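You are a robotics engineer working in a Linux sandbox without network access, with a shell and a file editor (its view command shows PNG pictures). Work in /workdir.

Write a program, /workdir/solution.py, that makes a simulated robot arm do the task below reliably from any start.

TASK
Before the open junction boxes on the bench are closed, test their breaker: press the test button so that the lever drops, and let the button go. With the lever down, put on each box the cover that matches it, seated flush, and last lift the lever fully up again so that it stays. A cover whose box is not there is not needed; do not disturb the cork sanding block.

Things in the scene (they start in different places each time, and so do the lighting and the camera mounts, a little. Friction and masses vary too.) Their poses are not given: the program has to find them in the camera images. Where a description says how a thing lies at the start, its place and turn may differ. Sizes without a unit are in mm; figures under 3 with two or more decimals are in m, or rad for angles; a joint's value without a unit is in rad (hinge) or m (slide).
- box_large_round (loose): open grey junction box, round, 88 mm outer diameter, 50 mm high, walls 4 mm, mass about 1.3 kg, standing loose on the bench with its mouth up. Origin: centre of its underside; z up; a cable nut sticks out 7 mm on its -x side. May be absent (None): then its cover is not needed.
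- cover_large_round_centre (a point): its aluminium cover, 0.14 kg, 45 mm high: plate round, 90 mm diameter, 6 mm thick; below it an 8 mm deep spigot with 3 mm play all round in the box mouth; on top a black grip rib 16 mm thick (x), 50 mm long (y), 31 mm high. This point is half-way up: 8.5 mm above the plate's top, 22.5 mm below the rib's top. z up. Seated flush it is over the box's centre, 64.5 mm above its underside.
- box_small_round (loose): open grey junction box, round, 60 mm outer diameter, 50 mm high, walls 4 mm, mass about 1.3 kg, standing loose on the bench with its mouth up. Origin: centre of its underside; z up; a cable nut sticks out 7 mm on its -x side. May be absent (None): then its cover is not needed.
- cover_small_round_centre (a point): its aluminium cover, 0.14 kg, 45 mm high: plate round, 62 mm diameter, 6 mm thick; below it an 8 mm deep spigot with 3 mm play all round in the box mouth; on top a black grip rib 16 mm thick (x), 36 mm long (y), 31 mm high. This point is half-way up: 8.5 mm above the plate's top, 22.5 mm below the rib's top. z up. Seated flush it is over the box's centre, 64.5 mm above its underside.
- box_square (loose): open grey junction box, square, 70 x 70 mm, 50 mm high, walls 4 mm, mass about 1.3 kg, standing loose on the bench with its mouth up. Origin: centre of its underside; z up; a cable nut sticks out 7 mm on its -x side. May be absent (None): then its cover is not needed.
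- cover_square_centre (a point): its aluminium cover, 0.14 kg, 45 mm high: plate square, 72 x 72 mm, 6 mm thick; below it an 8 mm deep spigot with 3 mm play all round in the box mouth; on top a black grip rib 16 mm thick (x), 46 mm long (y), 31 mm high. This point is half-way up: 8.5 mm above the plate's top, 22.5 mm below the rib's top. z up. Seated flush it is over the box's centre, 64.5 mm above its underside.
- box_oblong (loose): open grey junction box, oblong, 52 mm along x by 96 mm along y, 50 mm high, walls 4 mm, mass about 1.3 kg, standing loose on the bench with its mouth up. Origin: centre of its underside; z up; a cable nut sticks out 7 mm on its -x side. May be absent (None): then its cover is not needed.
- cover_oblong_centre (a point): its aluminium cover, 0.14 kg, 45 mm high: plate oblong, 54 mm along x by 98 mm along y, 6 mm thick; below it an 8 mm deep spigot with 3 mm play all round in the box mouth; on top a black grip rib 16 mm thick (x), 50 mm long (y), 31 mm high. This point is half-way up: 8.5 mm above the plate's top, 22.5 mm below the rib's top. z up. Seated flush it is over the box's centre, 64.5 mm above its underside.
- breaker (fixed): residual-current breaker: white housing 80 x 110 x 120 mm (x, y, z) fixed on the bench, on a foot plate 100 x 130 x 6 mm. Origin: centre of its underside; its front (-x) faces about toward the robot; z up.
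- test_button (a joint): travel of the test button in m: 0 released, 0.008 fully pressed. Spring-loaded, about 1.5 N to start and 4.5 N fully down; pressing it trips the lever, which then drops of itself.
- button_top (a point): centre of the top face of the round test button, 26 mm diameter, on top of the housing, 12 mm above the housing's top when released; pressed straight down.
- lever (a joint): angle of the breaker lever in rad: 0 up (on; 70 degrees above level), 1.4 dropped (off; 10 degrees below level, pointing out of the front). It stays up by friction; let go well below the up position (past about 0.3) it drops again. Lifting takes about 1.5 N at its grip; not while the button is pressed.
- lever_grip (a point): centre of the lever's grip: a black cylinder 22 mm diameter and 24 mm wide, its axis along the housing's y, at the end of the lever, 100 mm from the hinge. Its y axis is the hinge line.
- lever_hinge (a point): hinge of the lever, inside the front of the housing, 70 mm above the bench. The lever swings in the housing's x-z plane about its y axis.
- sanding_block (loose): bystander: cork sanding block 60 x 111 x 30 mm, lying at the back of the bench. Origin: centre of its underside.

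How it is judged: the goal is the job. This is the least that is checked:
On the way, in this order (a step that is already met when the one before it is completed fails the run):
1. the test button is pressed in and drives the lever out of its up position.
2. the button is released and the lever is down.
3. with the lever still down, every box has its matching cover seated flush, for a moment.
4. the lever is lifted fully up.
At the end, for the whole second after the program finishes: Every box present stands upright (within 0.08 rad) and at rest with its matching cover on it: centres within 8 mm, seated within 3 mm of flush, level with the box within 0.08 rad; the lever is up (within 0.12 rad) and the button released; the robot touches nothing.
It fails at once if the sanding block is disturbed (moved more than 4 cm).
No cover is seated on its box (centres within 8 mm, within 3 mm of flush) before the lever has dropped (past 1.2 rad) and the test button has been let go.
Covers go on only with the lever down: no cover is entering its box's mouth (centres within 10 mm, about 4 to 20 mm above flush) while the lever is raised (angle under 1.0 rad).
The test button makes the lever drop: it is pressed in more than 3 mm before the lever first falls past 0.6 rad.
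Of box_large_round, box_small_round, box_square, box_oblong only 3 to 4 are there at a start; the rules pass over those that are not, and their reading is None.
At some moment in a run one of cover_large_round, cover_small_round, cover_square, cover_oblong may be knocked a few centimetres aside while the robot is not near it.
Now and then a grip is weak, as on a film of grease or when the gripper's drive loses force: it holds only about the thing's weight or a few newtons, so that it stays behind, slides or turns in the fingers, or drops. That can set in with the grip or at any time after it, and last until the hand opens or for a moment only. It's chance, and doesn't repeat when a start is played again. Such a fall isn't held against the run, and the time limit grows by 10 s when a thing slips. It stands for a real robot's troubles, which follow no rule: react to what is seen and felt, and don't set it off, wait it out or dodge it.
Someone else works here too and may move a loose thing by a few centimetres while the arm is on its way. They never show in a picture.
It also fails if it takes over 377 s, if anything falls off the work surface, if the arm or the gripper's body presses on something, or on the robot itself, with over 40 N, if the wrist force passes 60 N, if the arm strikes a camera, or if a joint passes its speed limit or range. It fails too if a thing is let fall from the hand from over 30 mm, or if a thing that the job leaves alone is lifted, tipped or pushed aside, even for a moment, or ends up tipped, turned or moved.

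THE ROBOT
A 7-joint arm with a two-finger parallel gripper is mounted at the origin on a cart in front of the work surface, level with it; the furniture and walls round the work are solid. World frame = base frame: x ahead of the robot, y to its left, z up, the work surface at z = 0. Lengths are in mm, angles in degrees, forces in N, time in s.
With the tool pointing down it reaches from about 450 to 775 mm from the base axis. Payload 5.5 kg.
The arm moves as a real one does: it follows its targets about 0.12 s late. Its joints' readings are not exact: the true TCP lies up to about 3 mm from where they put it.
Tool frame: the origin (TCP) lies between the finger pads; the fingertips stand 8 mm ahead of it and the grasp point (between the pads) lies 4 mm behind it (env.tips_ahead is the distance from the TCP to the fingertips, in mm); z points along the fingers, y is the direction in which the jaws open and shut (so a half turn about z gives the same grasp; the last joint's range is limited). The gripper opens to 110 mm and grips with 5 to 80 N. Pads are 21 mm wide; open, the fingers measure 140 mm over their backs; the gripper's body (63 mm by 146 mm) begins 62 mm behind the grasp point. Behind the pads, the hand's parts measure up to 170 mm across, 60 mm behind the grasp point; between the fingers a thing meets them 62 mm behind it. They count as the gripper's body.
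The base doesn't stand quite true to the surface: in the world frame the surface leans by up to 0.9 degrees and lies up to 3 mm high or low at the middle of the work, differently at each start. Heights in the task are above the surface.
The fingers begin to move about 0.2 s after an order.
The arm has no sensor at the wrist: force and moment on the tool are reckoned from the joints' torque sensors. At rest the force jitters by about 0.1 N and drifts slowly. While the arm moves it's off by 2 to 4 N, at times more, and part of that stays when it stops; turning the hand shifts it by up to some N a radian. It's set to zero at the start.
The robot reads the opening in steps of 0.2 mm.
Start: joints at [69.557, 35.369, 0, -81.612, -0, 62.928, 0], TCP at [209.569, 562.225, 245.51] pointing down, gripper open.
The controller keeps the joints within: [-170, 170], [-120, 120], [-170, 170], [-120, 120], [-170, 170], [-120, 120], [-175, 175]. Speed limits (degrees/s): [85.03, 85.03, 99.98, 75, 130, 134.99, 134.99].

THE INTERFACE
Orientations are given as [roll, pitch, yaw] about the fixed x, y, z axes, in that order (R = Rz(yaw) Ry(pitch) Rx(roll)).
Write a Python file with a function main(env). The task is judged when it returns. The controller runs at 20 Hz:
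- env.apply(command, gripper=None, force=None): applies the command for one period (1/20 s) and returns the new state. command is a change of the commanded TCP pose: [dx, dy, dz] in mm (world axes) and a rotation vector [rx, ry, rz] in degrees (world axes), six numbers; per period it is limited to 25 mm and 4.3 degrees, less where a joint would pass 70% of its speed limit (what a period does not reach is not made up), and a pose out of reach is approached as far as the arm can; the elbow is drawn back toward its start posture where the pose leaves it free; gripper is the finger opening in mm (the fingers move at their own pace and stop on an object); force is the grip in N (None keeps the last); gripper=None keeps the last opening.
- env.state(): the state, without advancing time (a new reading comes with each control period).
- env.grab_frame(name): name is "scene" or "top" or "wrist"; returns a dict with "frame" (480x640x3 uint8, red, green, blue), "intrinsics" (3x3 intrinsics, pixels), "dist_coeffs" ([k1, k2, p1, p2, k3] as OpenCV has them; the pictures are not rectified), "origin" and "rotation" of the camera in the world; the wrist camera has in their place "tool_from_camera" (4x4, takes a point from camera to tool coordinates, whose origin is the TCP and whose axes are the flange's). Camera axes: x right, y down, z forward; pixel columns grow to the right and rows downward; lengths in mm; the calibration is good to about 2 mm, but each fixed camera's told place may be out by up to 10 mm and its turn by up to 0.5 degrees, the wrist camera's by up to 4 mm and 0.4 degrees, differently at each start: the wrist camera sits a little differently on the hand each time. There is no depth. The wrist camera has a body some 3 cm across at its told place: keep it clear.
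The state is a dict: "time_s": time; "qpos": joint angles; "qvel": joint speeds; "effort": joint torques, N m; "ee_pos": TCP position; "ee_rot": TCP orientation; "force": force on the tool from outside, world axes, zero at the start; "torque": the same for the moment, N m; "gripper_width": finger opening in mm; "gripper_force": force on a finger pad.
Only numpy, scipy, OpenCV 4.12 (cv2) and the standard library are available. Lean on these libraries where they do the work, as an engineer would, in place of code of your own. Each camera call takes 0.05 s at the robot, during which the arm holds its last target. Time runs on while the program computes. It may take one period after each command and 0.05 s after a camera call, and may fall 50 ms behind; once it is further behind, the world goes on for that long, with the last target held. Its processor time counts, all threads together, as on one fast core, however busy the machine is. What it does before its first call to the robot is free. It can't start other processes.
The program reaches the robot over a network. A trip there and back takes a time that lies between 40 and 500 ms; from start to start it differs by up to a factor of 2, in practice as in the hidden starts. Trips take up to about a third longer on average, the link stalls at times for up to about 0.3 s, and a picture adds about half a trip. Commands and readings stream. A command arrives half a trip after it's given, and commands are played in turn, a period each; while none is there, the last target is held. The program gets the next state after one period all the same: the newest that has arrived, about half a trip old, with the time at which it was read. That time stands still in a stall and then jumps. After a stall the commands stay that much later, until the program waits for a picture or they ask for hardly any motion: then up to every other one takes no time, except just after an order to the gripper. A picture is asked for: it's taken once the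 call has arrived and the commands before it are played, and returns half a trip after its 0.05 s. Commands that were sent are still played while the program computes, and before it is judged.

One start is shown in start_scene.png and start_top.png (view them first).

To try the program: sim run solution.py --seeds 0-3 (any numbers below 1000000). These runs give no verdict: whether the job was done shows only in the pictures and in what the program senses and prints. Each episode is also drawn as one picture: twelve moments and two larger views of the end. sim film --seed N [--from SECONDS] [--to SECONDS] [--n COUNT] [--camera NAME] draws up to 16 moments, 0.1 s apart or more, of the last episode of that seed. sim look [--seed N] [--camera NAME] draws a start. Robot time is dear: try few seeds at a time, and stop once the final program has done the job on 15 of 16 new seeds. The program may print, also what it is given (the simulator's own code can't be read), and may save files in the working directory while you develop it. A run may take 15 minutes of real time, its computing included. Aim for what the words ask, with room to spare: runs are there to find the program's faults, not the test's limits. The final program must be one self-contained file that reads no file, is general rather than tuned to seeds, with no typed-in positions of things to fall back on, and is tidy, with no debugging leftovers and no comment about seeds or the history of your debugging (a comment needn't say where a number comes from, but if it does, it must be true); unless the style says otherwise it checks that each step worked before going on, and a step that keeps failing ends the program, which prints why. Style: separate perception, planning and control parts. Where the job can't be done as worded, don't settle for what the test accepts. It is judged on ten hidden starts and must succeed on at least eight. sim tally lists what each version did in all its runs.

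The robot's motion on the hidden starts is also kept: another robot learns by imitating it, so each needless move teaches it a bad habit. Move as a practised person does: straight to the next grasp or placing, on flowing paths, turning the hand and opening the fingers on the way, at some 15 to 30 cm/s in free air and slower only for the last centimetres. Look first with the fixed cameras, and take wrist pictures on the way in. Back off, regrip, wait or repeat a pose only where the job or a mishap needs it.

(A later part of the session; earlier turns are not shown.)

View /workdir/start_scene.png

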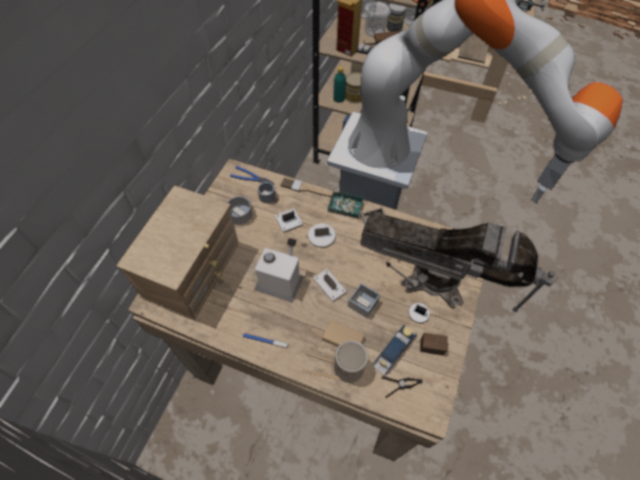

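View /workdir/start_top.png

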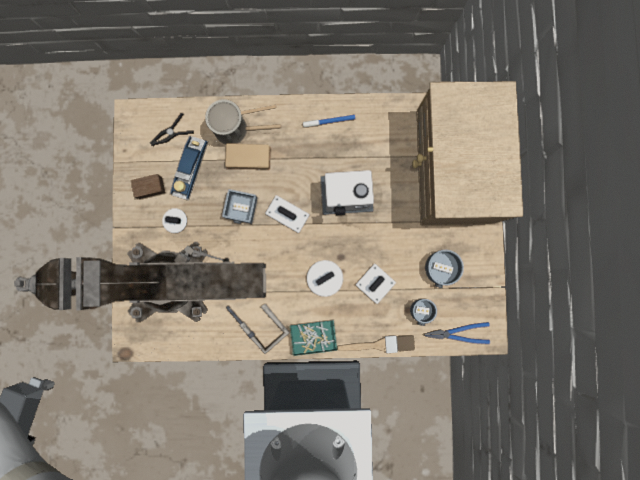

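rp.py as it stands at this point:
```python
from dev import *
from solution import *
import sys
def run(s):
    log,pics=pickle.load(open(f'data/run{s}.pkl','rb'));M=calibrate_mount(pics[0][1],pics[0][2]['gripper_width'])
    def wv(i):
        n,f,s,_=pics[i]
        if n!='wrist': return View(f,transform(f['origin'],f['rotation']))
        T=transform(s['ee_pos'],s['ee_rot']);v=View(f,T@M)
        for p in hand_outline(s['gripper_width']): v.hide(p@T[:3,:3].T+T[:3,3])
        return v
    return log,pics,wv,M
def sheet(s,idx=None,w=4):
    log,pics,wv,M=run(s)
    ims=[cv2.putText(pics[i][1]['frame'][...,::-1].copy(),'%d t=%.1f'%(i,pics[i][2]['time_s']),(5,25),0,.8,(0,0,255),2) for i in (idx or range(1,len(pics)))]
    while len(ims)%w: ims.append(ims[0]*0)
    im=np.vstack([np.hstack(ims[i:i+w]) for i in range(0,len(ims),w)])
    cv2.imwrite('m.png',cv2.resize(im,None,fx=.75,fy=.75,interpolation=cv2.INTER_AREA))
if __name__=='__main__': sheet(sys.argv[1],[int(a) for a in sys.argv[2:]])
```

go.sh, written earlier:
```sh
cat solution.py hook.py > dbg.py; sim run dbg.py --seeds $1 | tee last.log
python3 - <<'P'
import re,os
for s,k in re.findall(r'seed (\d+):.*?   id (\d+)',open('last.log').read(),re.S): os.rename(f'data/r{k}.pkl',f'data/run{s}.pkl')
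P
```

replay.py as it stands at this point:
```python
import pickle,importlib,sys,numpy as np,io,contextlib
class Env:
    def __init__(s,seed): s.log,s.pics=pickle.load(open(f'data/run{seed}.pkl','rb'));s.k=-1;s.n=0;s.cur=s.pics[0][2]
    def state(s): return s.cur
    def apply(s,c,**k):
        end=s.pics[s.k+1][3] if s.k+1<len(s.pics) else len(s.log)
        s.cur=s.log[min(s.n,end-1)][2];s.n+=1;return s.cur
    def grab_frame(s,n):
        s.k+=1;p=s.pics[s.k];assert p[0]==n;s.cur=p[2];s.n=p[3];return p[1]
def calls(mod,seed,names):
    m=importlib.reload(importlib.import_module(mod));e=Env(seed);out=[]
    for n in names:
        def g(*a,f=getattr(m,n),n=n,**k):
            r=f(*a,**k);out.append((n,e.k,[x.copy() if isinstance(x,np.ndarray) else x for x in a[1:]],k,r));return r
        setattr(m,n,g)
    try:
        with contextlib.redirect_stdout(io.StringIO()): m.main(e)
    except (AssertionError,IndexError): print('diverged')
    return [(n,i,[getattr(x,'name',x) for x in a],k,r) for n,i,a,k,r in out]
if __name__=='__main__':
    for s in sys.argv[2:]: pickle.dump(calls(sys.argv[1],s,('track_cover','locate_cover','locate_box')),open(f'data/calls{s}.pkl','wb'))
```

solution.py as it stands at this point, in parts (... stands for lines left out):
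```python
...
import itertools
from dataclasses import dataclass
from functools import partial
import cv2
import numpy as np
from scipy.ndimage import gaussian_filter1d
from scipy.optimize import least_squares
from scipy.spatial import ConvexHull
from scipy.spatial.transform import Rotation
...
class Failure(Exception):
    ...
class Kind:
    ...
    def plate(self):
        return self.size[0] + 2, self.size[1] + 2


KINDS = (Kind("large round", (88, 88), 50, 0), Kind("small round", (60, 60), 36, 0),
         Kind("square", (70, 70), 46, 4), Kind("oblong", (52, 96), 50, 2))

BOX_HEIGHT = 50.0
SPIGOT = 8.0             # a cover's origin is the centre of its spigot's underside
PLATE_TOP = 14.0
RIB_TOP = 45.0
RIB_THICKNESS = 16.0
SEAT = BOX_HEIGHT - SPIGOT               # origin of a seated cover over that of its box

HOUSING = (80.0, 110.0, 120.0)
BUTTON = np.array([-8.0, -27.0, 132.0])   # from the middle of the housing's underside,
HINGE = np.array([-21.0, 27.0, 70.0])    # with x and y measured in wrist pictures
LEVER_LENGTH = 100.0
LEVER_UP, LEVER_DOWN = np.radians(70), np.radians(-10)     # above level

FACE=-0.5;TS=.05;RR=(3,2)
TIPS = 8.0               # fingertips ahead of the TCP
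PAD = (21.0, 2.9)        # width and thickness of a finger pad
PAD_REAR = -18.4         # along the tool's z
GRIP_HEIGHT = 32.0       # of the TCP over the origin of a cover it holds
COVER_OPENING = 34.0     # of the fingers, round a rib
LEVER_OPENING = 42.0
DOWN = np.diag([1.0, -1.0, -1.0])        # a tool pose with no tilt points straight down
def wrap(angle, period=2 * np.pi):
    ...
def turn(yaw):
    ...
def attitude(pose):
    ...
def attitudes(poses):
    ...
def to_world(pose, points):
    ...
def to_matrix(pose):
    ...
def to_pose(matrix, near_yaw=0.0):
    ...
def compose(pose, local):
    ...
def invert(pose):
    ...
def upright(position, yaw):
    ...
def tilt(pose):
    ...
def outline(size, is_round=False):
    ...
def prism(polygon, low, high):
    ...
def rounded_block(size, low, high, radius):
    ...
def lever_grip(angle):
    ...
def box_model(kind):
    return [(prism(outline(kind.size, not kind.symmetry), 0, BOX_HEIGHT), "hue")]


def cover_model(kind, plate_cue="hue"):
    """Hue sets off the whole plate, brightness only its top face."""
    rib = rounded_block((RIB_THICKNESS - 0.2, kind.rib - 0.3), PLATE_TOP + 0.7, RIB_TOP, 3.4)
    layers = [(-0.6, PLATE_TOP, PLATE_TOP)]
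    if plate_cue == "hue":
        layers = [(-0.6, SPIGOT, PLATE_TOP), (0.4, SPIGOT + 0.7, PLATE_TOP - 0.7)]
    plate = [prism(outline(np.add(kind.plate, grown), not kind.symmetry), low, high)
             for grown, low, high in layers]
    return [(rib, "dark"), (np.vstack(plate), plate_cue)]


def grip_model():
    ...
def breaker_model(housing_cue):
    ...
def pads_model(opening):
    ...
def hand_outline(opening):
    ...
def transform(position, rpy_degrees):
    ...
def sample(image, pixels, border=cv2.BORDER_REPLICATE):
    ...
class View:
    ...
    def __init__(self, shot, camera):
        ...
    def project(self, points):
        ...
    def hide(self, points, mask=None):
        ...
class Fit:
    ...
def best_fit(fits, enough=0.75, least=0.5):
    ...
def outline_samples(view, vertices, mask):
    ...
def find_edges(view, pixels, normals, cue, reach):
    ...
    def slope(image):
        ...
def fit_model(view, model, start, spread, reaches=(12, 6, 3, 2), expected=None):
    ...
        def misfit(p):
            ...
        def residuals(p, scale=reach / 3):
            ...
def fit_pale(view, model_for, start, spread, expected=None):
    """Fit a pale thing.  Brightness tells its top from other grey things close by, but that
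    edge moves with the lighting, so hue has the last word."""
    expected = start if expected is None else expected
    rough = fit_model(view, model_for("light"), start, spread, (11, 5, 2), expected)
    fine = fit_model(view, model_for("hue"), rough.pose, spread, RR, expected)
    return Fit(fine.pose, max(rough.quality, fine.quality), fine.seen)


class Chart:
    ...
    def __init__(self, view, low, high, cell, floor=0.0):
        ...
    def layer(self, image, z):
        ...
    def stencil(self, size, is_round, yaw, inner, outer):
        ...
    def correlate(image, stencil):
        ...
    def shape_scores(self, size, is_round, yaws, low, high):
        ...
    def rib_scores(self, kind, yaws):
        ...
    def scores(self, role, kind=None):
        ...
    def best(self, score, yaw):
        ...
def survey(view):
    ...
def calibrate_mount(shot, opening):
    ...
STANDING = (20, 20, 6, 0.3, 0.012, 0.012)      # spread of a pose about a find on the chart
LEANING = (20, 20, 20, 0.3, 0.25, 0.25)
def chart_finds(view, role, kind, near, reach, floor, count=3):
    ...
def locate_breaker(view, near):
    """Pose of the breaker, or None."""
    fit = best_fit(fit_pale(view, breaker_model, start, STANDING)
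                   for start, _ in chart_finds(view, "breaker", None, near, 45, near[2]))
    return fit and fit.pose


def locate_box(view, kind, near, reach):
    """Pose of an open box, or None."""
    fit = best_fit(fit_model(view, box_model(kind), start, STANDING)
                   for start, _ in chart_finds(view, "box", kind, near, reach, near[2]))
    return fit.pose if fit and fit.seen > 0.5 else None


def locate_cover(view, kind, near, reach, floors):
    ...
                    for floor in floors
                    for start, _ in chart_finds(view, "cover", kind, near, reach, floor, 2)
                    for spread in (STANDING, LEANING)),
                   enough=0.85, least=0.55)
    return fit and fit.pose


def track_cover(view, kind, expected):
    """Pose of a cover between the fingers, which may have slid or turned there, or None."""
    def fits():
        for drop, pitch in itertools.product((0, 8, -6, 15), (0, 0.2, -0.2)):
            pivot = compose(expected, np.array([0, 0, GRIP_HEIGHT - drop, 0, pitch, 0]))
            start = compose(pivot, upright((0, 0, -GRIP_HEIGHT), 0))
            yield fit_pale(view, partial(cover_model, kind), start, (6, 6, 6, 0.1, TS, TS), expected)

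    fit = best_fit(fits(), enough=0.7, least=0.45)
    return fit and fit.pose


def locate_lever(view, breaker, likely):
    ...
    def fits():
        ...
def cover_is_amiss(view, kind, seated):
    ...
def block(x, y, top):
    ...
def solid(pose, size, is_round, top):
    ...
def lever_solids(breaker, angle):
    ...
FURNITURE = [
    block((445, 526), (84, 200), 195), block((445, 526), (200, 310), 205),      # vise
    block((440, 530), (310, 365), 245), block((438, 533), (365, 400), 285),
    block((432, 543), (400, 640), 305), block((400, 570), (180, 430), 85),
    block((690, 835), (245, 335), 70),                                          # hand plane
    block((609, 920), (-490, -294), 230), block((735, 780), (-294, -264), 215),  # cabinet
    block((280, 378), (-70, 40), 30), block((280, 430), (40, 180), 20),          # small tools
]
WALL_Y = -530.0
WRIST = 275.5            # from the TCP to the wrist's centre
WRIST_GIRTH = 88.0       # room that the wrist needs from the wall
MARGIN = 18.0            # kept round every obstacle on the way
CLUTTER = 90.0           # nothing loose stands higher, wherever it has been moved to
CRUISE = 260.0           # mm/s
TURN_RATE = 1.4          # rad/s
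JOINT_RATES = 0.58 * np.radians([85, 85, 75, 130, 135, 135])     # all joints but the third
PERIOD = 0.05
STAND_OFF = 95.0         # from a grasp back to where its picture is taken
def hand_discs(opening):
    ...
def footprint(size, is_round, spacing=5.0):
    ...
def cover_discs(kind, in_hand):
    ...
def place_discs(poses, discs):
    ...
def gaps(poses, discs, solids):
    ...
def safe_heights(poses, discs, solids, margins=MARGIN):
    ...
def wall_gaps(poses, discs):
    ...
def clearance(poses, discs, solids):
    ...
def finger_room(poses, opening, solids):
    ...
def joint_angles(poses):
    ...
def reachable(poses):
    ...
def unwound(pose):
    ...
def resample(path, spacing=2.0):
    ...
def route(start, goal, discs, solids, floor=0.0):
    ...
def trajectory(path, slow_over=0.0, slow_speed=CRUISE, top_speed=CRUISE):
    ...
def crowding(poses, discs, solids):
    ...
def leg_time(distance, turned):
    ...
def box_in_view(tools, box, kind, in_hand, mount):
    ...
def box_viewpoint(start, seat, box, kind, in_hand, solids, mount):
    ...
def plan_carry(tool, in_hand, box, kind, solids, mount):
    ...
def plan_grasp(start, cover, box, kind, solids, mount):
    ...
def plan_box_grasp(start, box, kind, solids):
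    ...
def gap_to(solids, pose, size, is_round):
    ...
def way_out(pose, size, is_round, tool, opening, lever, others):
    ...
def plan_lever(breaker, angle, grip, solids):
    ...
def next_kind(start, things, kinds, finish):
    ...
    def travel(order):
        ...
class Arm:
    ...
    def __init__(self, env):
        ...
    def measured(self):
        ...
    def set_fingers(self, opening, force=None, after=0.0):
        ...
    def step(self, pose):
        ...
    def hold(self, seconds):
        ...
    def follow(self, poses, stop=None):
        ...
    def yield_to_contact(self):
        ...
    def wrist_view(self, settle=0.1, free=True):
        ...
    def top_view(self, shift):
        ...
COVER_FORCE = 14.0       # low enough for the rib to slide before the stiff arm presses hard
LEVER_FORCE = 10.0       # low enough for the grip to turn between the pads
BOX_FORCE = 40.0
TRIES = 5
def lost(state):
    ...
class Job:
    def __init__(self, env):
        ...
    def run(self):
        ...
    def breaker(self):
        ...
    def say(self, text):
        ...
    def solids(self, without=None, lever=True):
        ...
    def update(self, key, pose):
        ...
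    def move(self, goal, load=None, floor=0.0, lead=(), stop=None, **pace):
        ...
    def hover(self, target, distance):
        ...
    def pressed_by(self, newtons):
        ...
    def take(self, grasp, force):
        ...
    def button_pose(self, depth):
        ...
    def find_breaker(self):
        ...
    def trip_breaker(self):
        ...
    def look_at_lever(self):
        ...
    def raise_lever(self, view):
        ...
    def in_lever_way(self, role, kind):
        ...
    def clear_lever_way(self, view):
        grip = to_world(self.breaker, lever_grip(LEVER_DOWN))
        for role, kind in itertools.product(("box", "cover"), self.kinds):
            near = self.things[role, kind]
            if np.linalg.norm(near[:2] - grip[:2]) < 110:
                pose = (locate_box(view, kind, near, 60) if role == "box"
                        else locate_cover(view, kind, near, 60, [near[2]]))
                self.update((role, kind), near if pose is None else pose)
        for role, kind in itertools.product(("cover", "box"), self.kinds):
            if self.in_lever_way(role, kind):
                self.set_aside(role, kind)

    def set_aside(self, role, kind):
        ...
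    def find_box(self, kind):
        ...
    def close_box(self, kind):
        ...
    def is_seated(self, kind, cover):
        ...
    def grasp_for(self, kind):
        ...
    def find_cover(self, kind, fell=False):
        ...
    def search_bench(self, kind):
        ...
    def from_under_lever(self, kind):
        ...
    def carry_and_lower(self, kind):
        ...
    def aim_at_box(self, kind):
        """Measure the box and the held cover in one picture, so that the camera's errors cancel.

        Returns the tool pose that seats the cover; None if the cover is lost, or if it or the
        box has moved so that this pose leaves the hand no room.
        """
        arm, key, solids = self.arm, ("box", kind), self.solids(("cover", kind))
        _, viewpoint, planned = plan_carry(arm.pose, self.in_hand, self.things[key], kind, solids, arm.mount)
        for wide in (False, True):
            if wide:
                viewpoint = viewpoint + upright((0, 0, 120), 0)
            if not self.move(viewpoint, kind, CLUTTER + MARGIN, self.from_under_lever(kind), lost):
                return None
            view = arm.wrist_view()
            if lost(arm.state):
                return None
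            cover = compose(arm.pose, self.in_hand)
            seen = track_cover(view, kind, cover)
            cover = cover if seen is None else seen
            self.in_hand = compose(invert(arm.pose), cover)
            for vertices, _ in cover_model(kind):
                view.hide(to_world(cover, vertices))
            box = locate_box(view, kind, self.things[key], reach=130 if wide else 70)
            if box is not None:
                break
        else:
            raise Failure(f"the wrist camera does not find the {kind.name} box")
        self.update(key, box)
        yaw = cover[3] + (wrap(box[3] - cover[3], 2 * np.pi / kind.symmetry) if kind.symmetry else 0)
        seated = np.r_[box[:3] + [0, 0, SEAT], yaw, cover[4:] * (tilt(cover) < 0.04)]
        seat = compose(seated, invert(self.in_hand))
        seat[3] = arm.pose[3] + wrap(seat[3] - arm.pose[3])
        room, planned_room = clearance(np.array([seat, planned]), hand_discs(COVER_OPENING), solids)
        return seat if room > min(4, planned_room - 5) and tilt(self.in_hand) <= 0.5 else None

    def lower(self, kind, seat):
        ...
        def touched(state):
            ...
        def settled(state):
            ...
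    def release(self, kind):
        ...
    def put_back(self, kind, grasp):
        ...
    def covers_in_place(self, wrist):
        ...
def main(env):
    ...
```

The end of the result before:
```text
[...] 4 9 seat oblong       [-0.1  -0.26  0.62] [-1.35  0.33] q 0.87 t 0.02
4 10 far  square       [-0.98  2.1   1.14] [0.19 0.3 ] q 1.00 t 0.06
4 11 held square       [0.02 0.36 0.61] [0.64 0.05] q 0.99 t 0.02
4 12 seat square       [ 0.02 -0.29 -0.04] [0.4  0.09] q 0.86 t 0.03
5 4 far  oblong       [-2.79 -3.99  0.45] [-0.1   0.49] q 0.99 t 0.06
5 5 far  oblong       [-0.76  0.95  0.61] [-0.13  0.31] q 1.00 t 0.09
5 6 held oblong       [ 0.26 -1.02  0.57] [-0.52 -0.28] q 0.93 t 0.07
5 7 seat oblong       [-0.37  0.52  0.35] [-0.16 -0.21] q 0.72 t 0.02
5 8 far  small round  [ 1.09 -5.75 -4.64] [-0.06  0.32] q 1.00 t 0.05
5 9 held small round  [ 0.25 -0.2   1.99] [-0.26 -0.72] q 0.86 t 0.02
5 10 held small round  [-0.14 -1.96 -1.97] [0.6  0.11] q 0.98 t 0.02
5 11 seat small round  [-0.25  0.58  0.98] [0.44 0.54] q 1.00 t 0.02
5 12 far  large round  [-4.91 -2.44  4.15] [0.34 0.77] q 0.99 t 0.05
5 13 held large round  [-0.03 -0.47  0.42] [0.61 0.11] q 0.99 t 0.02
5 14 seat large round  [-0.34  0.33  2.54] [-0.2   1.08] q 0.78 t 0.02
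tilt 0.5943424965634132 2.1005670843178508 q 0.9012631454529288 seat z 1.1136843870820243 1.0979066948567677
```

```bash
cd /workdir; python3 - <<'E'
s=open('solution.py').read()
s=s.replace("FACE=-0.5;TS=.05;RR=(3,2)\n","").replace("spread, RR,","spread, (4, 2),").replace("TS, TS","0.03, 0.03")
open('solution.py','w').write(s)
E
python3 - <<'E'
from rp import *
K={k.name:k for k in KINDS}
for s in (14,9,4,5):
    log,pics,wv,M=run(s)
    for n,i,a,k,r in pickle.load(open(f'data/calls{s}.pkl','rb')):
        kd=K[a[0]]
        if kd.symmetry or (n=='track_cover' and pics[i][2]['gripper_width']>20): continue
        v=wv(i);m=box_model(kd) if n=='locate_box' else cover_model(kd)
        if n!='locate_box': r=globals()[n](v,kd,*a[1:],**k)
        V=m[-1][0];W=to_world(r,V);A,B,t,nn,_=outline_samples(v,W,v.clear);P=V[A]*(1-t)+V[B]*t;px=v.project(to_world(r,P));o,f=find_edges(v,px,nn,'hue',2)
        mm=o*np.linalg.norm(r[:3]+[0,0,P[:,2].mean()]-v.camera[:3,3])/425;ang=np.arctan2(P[:,1],P[:,0]);f&=abs(mm)<1
        c=np.array([np.mean((mm[f]-mm[f].mean())*np.exp(-1j*N*ang[f]))*2 for N in range(8,34)]);N=abs(c).argmax()
        print(s,i,n,kd.name,'N',N+8,'amp %.2f phase %.0f'%(abs(c[N]),np.degrees(np.angle(c[N]))),'sd %.2f'%mm[f].std())
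E
```

```text
14 2 locate_box large round N 8 amp 0.10 phase -54 sd 0.21
14 3 locate_box large round N 25 amp 0.13 phase -24 sd 0.18
14 4 locate_box large round N 25 amp 0.16 phase -55 sd 0.18
14 12 locate_cover large round N 26 amp 0.13 phase -6 sd 0.14
14 13 track_cover large round N 26 amp 0.15 phase -3 sd 0.15
14 13 locate_box large round N 25 amp 0.12 phase -4 sd 0.21
9 2 locate_box small round N 20 amp 0.25 phase 178 sd 0.23
9 11 locate_cover large round N 26 amp 0.13 phase -1 sd 0.19
9 12 track_cover large round N 26 amp 0.09 phase 19 sd 0.17
9 12 locate_box large round N 25 amp 0.12 phase 94 sd 0.14
9 14 locate_cover small round N 20 amp 0.09 phase 5 sd 0.21
9 15 track_cover small round N 20 amp 0.14 phase 5 sd 0.14
9 15 locate_box small round N 20 amp 0.14 phase 29 sd 0.17
9 17 locate_cover small round N 20 amp 0.13 phase -25 sd 0.35
4 4 locate_cover small round N 20 amp 0.13 phase 4 sd 0.13
4 5 track_cover small round N 20 amp 0.17 phase -1 sd 0.19
4 5 locate_box small round N 20 amp 0.13 phase -7 sd 0.14
5 2 locate_box large round N 25 amp 0.14 phase 169 sd 0.19
5 8 locate_cover small round N 20 amp 0.14 phase 7 sd 0.17
5 9 track_cover small round N 8 amp 0.23 phase -152 sd 0.27
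5 9 locate_box small round N 20 amp 0.13 phase 23 sd 0.19
5 10 track_cover small round N 19 amp 0.14 phase 93 sd 0.20
5 10 locate_box small round N 20 amp 0.16 phase -2 sd 0.16
5 12 locate_cover large round N 26 amp 0.15 phase 4 sd 0.21
5 13 track_cover large round N 26 amp 0.13 phase 7 sd 0.15
5 13 locate_box large round N 25 amp 0.16 phase -134 sd 0.24
```

```bash
cd /workdir; cat > t10.py <<'E'
from rp import *
K={k.name:k for k in KINDS}
def ana(seeds):
  rows=[];H={};Z={}
  for si,s in enumerate(seeds):
    log,pics,wv,M=run(s);b=locate_breaker(wv(2),survey(wv(1))['breaker',None]);rows.append((si,'brk',b));far=None
    for n,i,a,k,r in pickle.load(open(f'data/calls{s}.pkl','rb')):
        p=globals()[n](wv(i),K[a[0]],*a[1:],**k);w=pics[i][2]['gripper_width']
        if p is None: continue
        if n=='locate_box': box=p
        if n!='track_cover' and i>2 and p[2]<20: rows.append((si,n[7:]+' '+a[0],p))
        if n=='locate_cover': far=p[2]-r[2]
        if n=='track_cover' and w<20: H.setdefault(a[0],[]).append(p[2]-a[1][2]-far)
        if n=='track_cover' and w>20: Z.setdefault(a[0],[]).append(p[2]-box[2]-42)
  names=sorted({r[1] for r in rows}-{'brk'});A=np.zeros((len(rows),3*len(seeds)+len(names)))
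  for j,(si,n,p) in enumerate(rows):
    A[j,3*si:3*si+3]=1,p[0]/100,p[1]/100
    if n!='brk':A[j,3*len(seeds)+names.index(n)]=1
  z=np.array([r[2][2] for r in rows]);x=np.linalg.lstsq(A,z,rcond=None)[0]
  print({n:round(float(v),1) for n,v in zip(names,x[-len(names):])},'sd',(A@x-z).std())
  print('held',{k:np.round(v,1) for k,v in H.items()});print('seat',{k:np.round(v,1) for k,v in Z.items()})
if __name__=='__main__': ana(sys.argv[1:])
E
python3 t10.py 14 9 4 5
python3 - <<'E'
s=open('solution.py').read()
def rep(a,b):
    global s
    assert a in s,a
    s=s.replace(a,b)
rep("outline(kind.size, not kind.symmetry), 0, BOX_HEIGHT), \"hue\")","outline(np.add(kind.size, kind.flats), not kind.symmetry), 0, BOX_HEIGHT), \"hue\")")
rep("np.add(kind.plate, grown)","np.add(kind.plate, grown + kind.flats)")
rep('''        return self.size[0] + 2, self.size[1] + 2
''','''        return self.size[0] + 2, self.size[1] + 2

    @property
    def flats(self):
        """Round things are faceted, and so look a little smaller than their diameter."""
        return 0.0 if self.symmetry else -0.35
''')
open('solution.py','w').write(s)
E
python3 t10.py 14 9 4 5
```

```text
{'box large round': -1.6, 'box oblong': -0.0, 'box small round': -1.6, 'box square': -0.1, 'cover large round': -0.7, 'cover oblong': -0.6, 'cover small round': -1.5, 'cover square': -0.6} sd 0.3388737007086872
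held {'square': array([0.4, 0.6, 0.6]), 'oblong': array([0.2, 0. , 0. , 0.6]), 'large round': array([0.8, 0.6, 0.4]), 'small round': array([ 1.5, -0. ,  2. , -1.8])}
seat {'square': array([ 0.3,  0.8, -0. ]), 'oblong': array([0.1, 1.3, 0.6, 0.3]), 'large round': array([1.6, 1.1, 2.6]), 'small round': array([4.2, 0.8, 1. ])}
{'box large round': -0.8, 'box oblong': -0.1, 'box small round': -0.4, 'box square': -0.1, 'cover large round': 0.1, 'cover oblong': -0.7, 'cover small round': -0.5, 'cover square': -0.6} sd 0.3580390073801949
held {'square': array([0.4, 0.6, 0.6]), 'oblong': array([0.2, 0. , 0. , 0.6]), 'large round': array([0.5, 0.3, 0.3]), 'small round': array([ 1. , -0.6,  0.9, -2.4])}
seat {'square': array([ 0.3,  0.8, -0. ]), 'oblong': array([0.1, 1.3, 0.6, 0.3]), 'large round': array([1.1, 0.7, 2.3]), 'small round': array([3.3, 0. , 0.1])}
```

```bash
cd /workdir; sed -i 's/else -0.35/else -0.45/' solution.py; bash go.sh 11-13; bash go.sh 15
```

```text
seed 11: ran (70.68 s, 2.05 s of it while the program computed)
  peaks (forces smoothed over 0.04 s; joint_speed as a share of its limit): {'wrist_N': 24.1, 'joint_speed': 0.57}; upsets: ['cover_square knocked at 23.3 s']
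  printed:
            fit [ 690.1 -165.3   -0.7] [-7.6 -0.5 -0.5] q 0.93 seen 1.00 0.06s
            fit [508.5 -30.8  -4.5] [4.2 0.1 0.5] q 1.00 seen 0.80 0.02s
            fit [ 559.9 -168.7   -3. ] [ 4.7 -0.4 -0.3] q 0.83 seen 1.00 0.02s
            fit [ 559.9 -168.7   -2.6] [ 4.7 -0.3 -0.3] q 0.94 seen 1.00 0.02s
     10.6 s  the square box is in the lever's way: setting it aside
            fit [ 559.4 -198.4   -1.9] [ 4.8 -0.2 -0.4] q 0.94 seen 1.00 0.02s
            fit [ 574.6 -121.9   49.1] [-7.5 -0.2 -0. ] q 0.91 seen 1.00 0.01s
     20.1 s  the button has tripped the lever
            fit [ 490.  -366.1   -1.6] [-27.8  -0.4  -0.7] q 0.99 seen 1.00 0.06s
            fit [599.2 -78.8 120.3] [370.1  -0.3  -0.4] q 0.87 seen 0.32 0.02s
            fit [677.2  -8.7  -1.5] [11.5 -0.4 -0.9] q 0.94 seen 1.00 0.04s
            fit [677.   -8.7  40.3] [371.4  -0.4  -0.6] q 0.90 seen 1.00 0.02s
     29.6 s  the oblong box is closed
            fit [644.5 137.9  -2.3] [12.8 -0.5 -0.6] q 1.00 seen 1.00 0.04s
            fit [ 501.8 -127.8  120.1] [403.1   0.1  -0.3] q 0.92 seen 0.37 0.02s
            fit [ 436.2 -227.5   -3.8] [ 1.2 -0.4 -0.3] q 0.93 seen 0.90 0.02s
            fit [ 436.4 -227.7   40. ] [402.9  -0.5  -0.4] q 0.95 seen 0.91 0.02s
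     38.7 s  the large round box is closed
            fit [438.4 -98.   -3.7] [ 3.9 -0.4 -0.7] q 1.00 seen 1.00 0.04s
            fit [473.9 -60.  120.4] [334.2  -0.3  -0.1] q 1.00 seen 0.34 0.02s
            fit [508.7 -32.1  -3.2] [-1.  -0.6 -0.5] q 0.93 seen 1.00 0.02s
            fit [508.9 -32.   39. ] [334.    0.4  -0.7] q 0.97 seen 1.00 0.02s
     46.9 s  the small round box is closed
            fit [656.7 284.7  -4. ] [18.7 -0.3 -0.6] q 0.96 seen 1.00 0.06s
     52.2 s  the square cover slipped out of the fingers
            fit [656.8 284.8  -2.9] [18.8 -0.3 -0.5] q 1.00 seen 1.00 0.09s
            fit [577.1 -95.1 119.6] [274.8  -0.2  -0.2] q 0.81 seen 0.36 0.02s
            fit [ 558.2 -199.2   -2.6] [ 4.6 -0.1 -0.5] q 1.00 seen 0.81 0.02s
            fit [ 558.3 -199.3   40.4] [274.5  -0.2  -0.4] q 0.93 seen 1.00 0.02s
     61.7 s  the square box is closed
            fit [ 574.8 -122.5   49.6] [-7.7 -0.   0. ] q 0.90 seen 1.00 0.01s
            fit [ 634.3 -129.7  161.4] [-7.6 -0.   0. ] q 1.00 seen 1.00 0.01s
     68.7 s  the lever is up, 68 degrees above level
     68.7 s  done: the boxes are closed and the breaker is on
       id 463453
seed 12: ran (44.11 s, 1.59 s of it while the program computed)
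  peaks (forces smoothed over 0.04 s; joint_speed as a share of its limit): {'wrist_N': 19.98, 'joint_speed': 0.56}; upsets: ['cover_small_round knocked at 18.4 s']
  printed:
            fit [ 660.9 -156.4    4.3] [-5.2 -0.7 -0.4] q 0.86 seen 0.85 0.06s
            fit [ 543.8 -119.    53.6] [-5.1 -0.3 -0. ] q 0.89 seen 1.00 0.01s
      7.9 s  the button has tripped the lever
            fit [ 439.7 -304.2    0.6] [43.5 -0.2 -0.3] q 1.00 seen 1.00 0.04s
            fit [569.8 -87.3 121.4] [43.2 -0.4 -0.2] q 1.00 seen 0.33 0.02s
            fit [649.4 -15.7   1.7] [ 4.3  0.3 -0.8] q 0.93 seen 1.00 0.02s
            fit [649.4 -16.   44.4] [43.4 -0.9 -0.4] q 0.91 seen 1.00 0.02s
     16.8 s  the small round box is closed
            fit [640.9 242.6   0.4] [-56.1  -0.1  -0.3] q 1.00 seen 1.00 0.04s
            fit [591.2  54.7 120.1] [183.9   1.1  -0.3] q 0.96 seen 0.27 0.02s
            fit [492.5  22.6  -0.9] [-0.8  0.3  0.1] q 1.00 seen 1.00 0.02s
            fit [493.2  22.6  42.5] [183.9   0.7   0.9] q 0.92 seen 0.89 0.02s
     26.0 s  the large round box is closed
            fit [628.5 120.6  -0.2] [ 6.6  0.  -0.9] q 1.00 seen 1.00 0.06s
            fit [ 496.8 -146.7  121.2] [-9.9  0.2 -0.2] q 0.87 seen 0.27 0.02s
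            fit [ 412.  -176.    -0.3] [-13.7  -0.2  -0.6] q 0.99 seen 0.90 0.04s
            fit [ 412.2 -176.1   42.2] [-13.9  -0.   -1. ] q 0.87 seen 0.90 0.02s
     34.8 s  the oblong box is closed
            fit [ 544.4 -119.6   53.9] [-5.2  0.  -0. ] q 0.88 seen 1.00 0.01s
            fit [ 603.2 -123.4  165.3] [-5.2  0.1 -0. ] q 1.00 seen 1.00 0.01s
     42.3 s  the lever is up, 67 degrees above level
     42.3 s  done: the boxes are closed and the breaker is on
       id 461177
seed 13: ran (52.78 s, 2.72 s of it while the program computed)
  peaks (forces smoothed over 0.04 s; joint_speed as a share of its limit): {'wrist_N': 19.79, 'joint_speed': 0.59}; upsets: ['cover_large_round was moved 32 mm at 4.4 s', 'cover_large_round knocked at 49.1 s']
  printed:
            fit [ 630.4 -123.9    0.4] [-2.7  0.1 -0.1] q 0.76 seen 1.00 0.06s
            fit [460.1 -26.9  -0.5] [8.1 0.3 0.3] q 1.00 seen 1.00 0.06s
            fit [511.7 -91.4  52.3] [-2.7 -0.  -0. ] q 0.89 seen 1.00 0.00s
      7.8 s  the button has tripped the lever
            fit [667.6   6.2   0.2] [-12.9   0.1   0.2] q 1.00 seen 0.79 0.04s
      9.8 s  the large round cover is 33 mm from where it was expected
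            fit [ 501.7 -112.9  120.3] [377.1   1.    0. ] q 0.86 seen 0.27 0.02s
            fit [ 399.1 -146.6    1.1] [ 1.  -0.2  0.5] q 0.94 seen 0.96 0.02s
            fit [ 399.  -146.7   43.9] [377.1   0.6   0.1] q 0.54 seen 0.91 0.25s
     16.0 s  the large round box is closed
            fit [460.  -28.1   1.1] [8.  0.3 0.2] q 1.00 seen 1.00 0.06s
            fit [609.8  95.  120.1] [390.    0.3  -0. ] q 0.89 seen 0.34 0.02s
            fit [687.7 164.1   0.7] [31.1  0.8  0.2] q 0.97 seen 0.89 0.02s
            fit [687.3 164.3  43.2] [391.    0.5   0.1] q 0.95 seen 1.00 0.02s
     24.7 s  the square box is closed
            fit [644.5 271.1   1.3] [11.2  0.1  0.1] q 0.96 seen 1.00 0.06s
            fit [ 557.5 -384.2  151.8] [360.    0.6  -0.2] q 0.95 seen 0.27 0.02s
            fit [ 471.2 -410.9   -1.1] [-4.3  0.7 -0. ] q 1.00 seen 0.94 0.03s
            fit [ 471.  -410.9   42.1] [355.6   0.2   0.3] q 0.76 seen 0.91 0.02s
     34.7 s  the oblong box is closed
            fit [ 425.4 -274.2    0.4] [1.1 0.  0.1] q 0.99 seen 1.00 0.04s
            fit [ 519.5 -310.9  120.2] [391.4  -0.5  -0.4] q 0.89 seen 0.35 0.03s
            fit [ 550.8 -278.     0.2] [ 3.3 -0.1 -0.4] q 0.90 seen 0.96 0.02s
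            fit [ 550.1 -277.2   42.5] [391.2   0.7  -0.1] q 0.62 seen 1.00 0.25s
     42.6 s  the small round box is closed
            fit [512.2 -92.6  52.6] [-2.7 -0.  -0. ] q 0.88 seen 1.00 0.01s
            fit [572.9 -95.3 163.4] [-2.8  0.  -0. ] q 1.00 seen 1.00 0.01s
     51.0 s  the lever is up, 68 degrees above level
     51.0 s  done: the boxes are closed and the breaker is on
       id 509191
seed 11 drawn, picture: /workdir/pics/film_30_11.png
seed 12 drawn, picture: /workdir/pics/film_30_12.png
seed 13 drawn, picture: /workdir/pics/film_30_13.png
3 run
seed 15: ran (48.31 s, 1.69 s of it while the program computed)
  peaks (forces smoothed over 0.04 s; joint_speed as a share of its limit): {'wrist_N': 17.27, 'joint_speed': 0.58}; upsets: ['cover_square knocked at 34.6 s']
  printed:
            fit [ 692.5 -192.3   -2.5] [ 1.6 -0.  -0.7] q 0.89 seen 1.00 0.06s
            fit [ 537.9 -239.7   -7.1] [56.9 -0.   0.1] q 1.00 seen 1.00 0.04s
            fit [ 571.6 -168.4   47.3] [ 1.6 -0.1 -0. ] q 0.85 seen 1.00 0.01s
      8.6 s  the button has tripped the lever
            fit [ 540.7 -239.4   -5.3] [56.7 -0.3 -0.6] q 1.00 seen 1.00 0.04s
            fit [632.3 262.7 120.3] [326.9  -0.4  -0. ] q 1.00 seen 0.35 0.02s
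            fit [617.6 339.3   2.2] [-0.9  0.5  0.3] q 1.00 seen 1.00 0.02s
            fit [617.9 339.7  44.5] [326.8   0.6   0.1] q 0.90 seen 1.00 0.02s
     18.4 s  the small round box is closed
            fit [651.4  -0.8  -2. ] [22.9 -0.2 -0.6] q 0.99 seen 1.00 0.06s
            fit [ 496.3 -243.6  120.7] [379.9  -1.1   0.1] q 0.94 seen 0.38 0.02s
            fit [ 412.5 -307.1   -6.1] [19.3  0.4 -0. ] q 0.96 seen 1.00 0.04s
            fit [ 412.4 -306.7   36.3] [379.3  -0.2  -0.4] q 0.79 seen 1.00 0.02s
     27.7 s  the oblong box is closed
            fit [ 480.9 -426.7   -6.6] [59.5  0.2 -0.7] q 0.99 seen 1.00 0.05s
            fit [657.6  17.9 120.1] [59.3 -0.2 -0.1] q 0.94 seen 0.30 0.02s
            fit [707.3 112.7  -0. ] [-2.2  0.5 -0.1] q 1.00 seen 0.84 0.02s
            fit [707.5 112.7  42.9] [59.4  0.3 -0.9] q 0.84 seen 0.97 0.02s
     38.8 s  the large round box is closed
            fit [ 571.4 -168.8   48.1] [ 1.6  0.  -0. ] q 0.90 seen 1.00 0.01s
            fit [ 634.  -167.6  160.2] [ 1.6  0.  -0. ] q 1.00 seen 1.00 0.00s
     46.4 s  the lever is up, 70 degrees above level
     46.4 s  done: the boxes are closed and the breaker is on
       id 474885
seed 15 drawn, picture: /workdir/pics/film_31_15.png
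1 run
```

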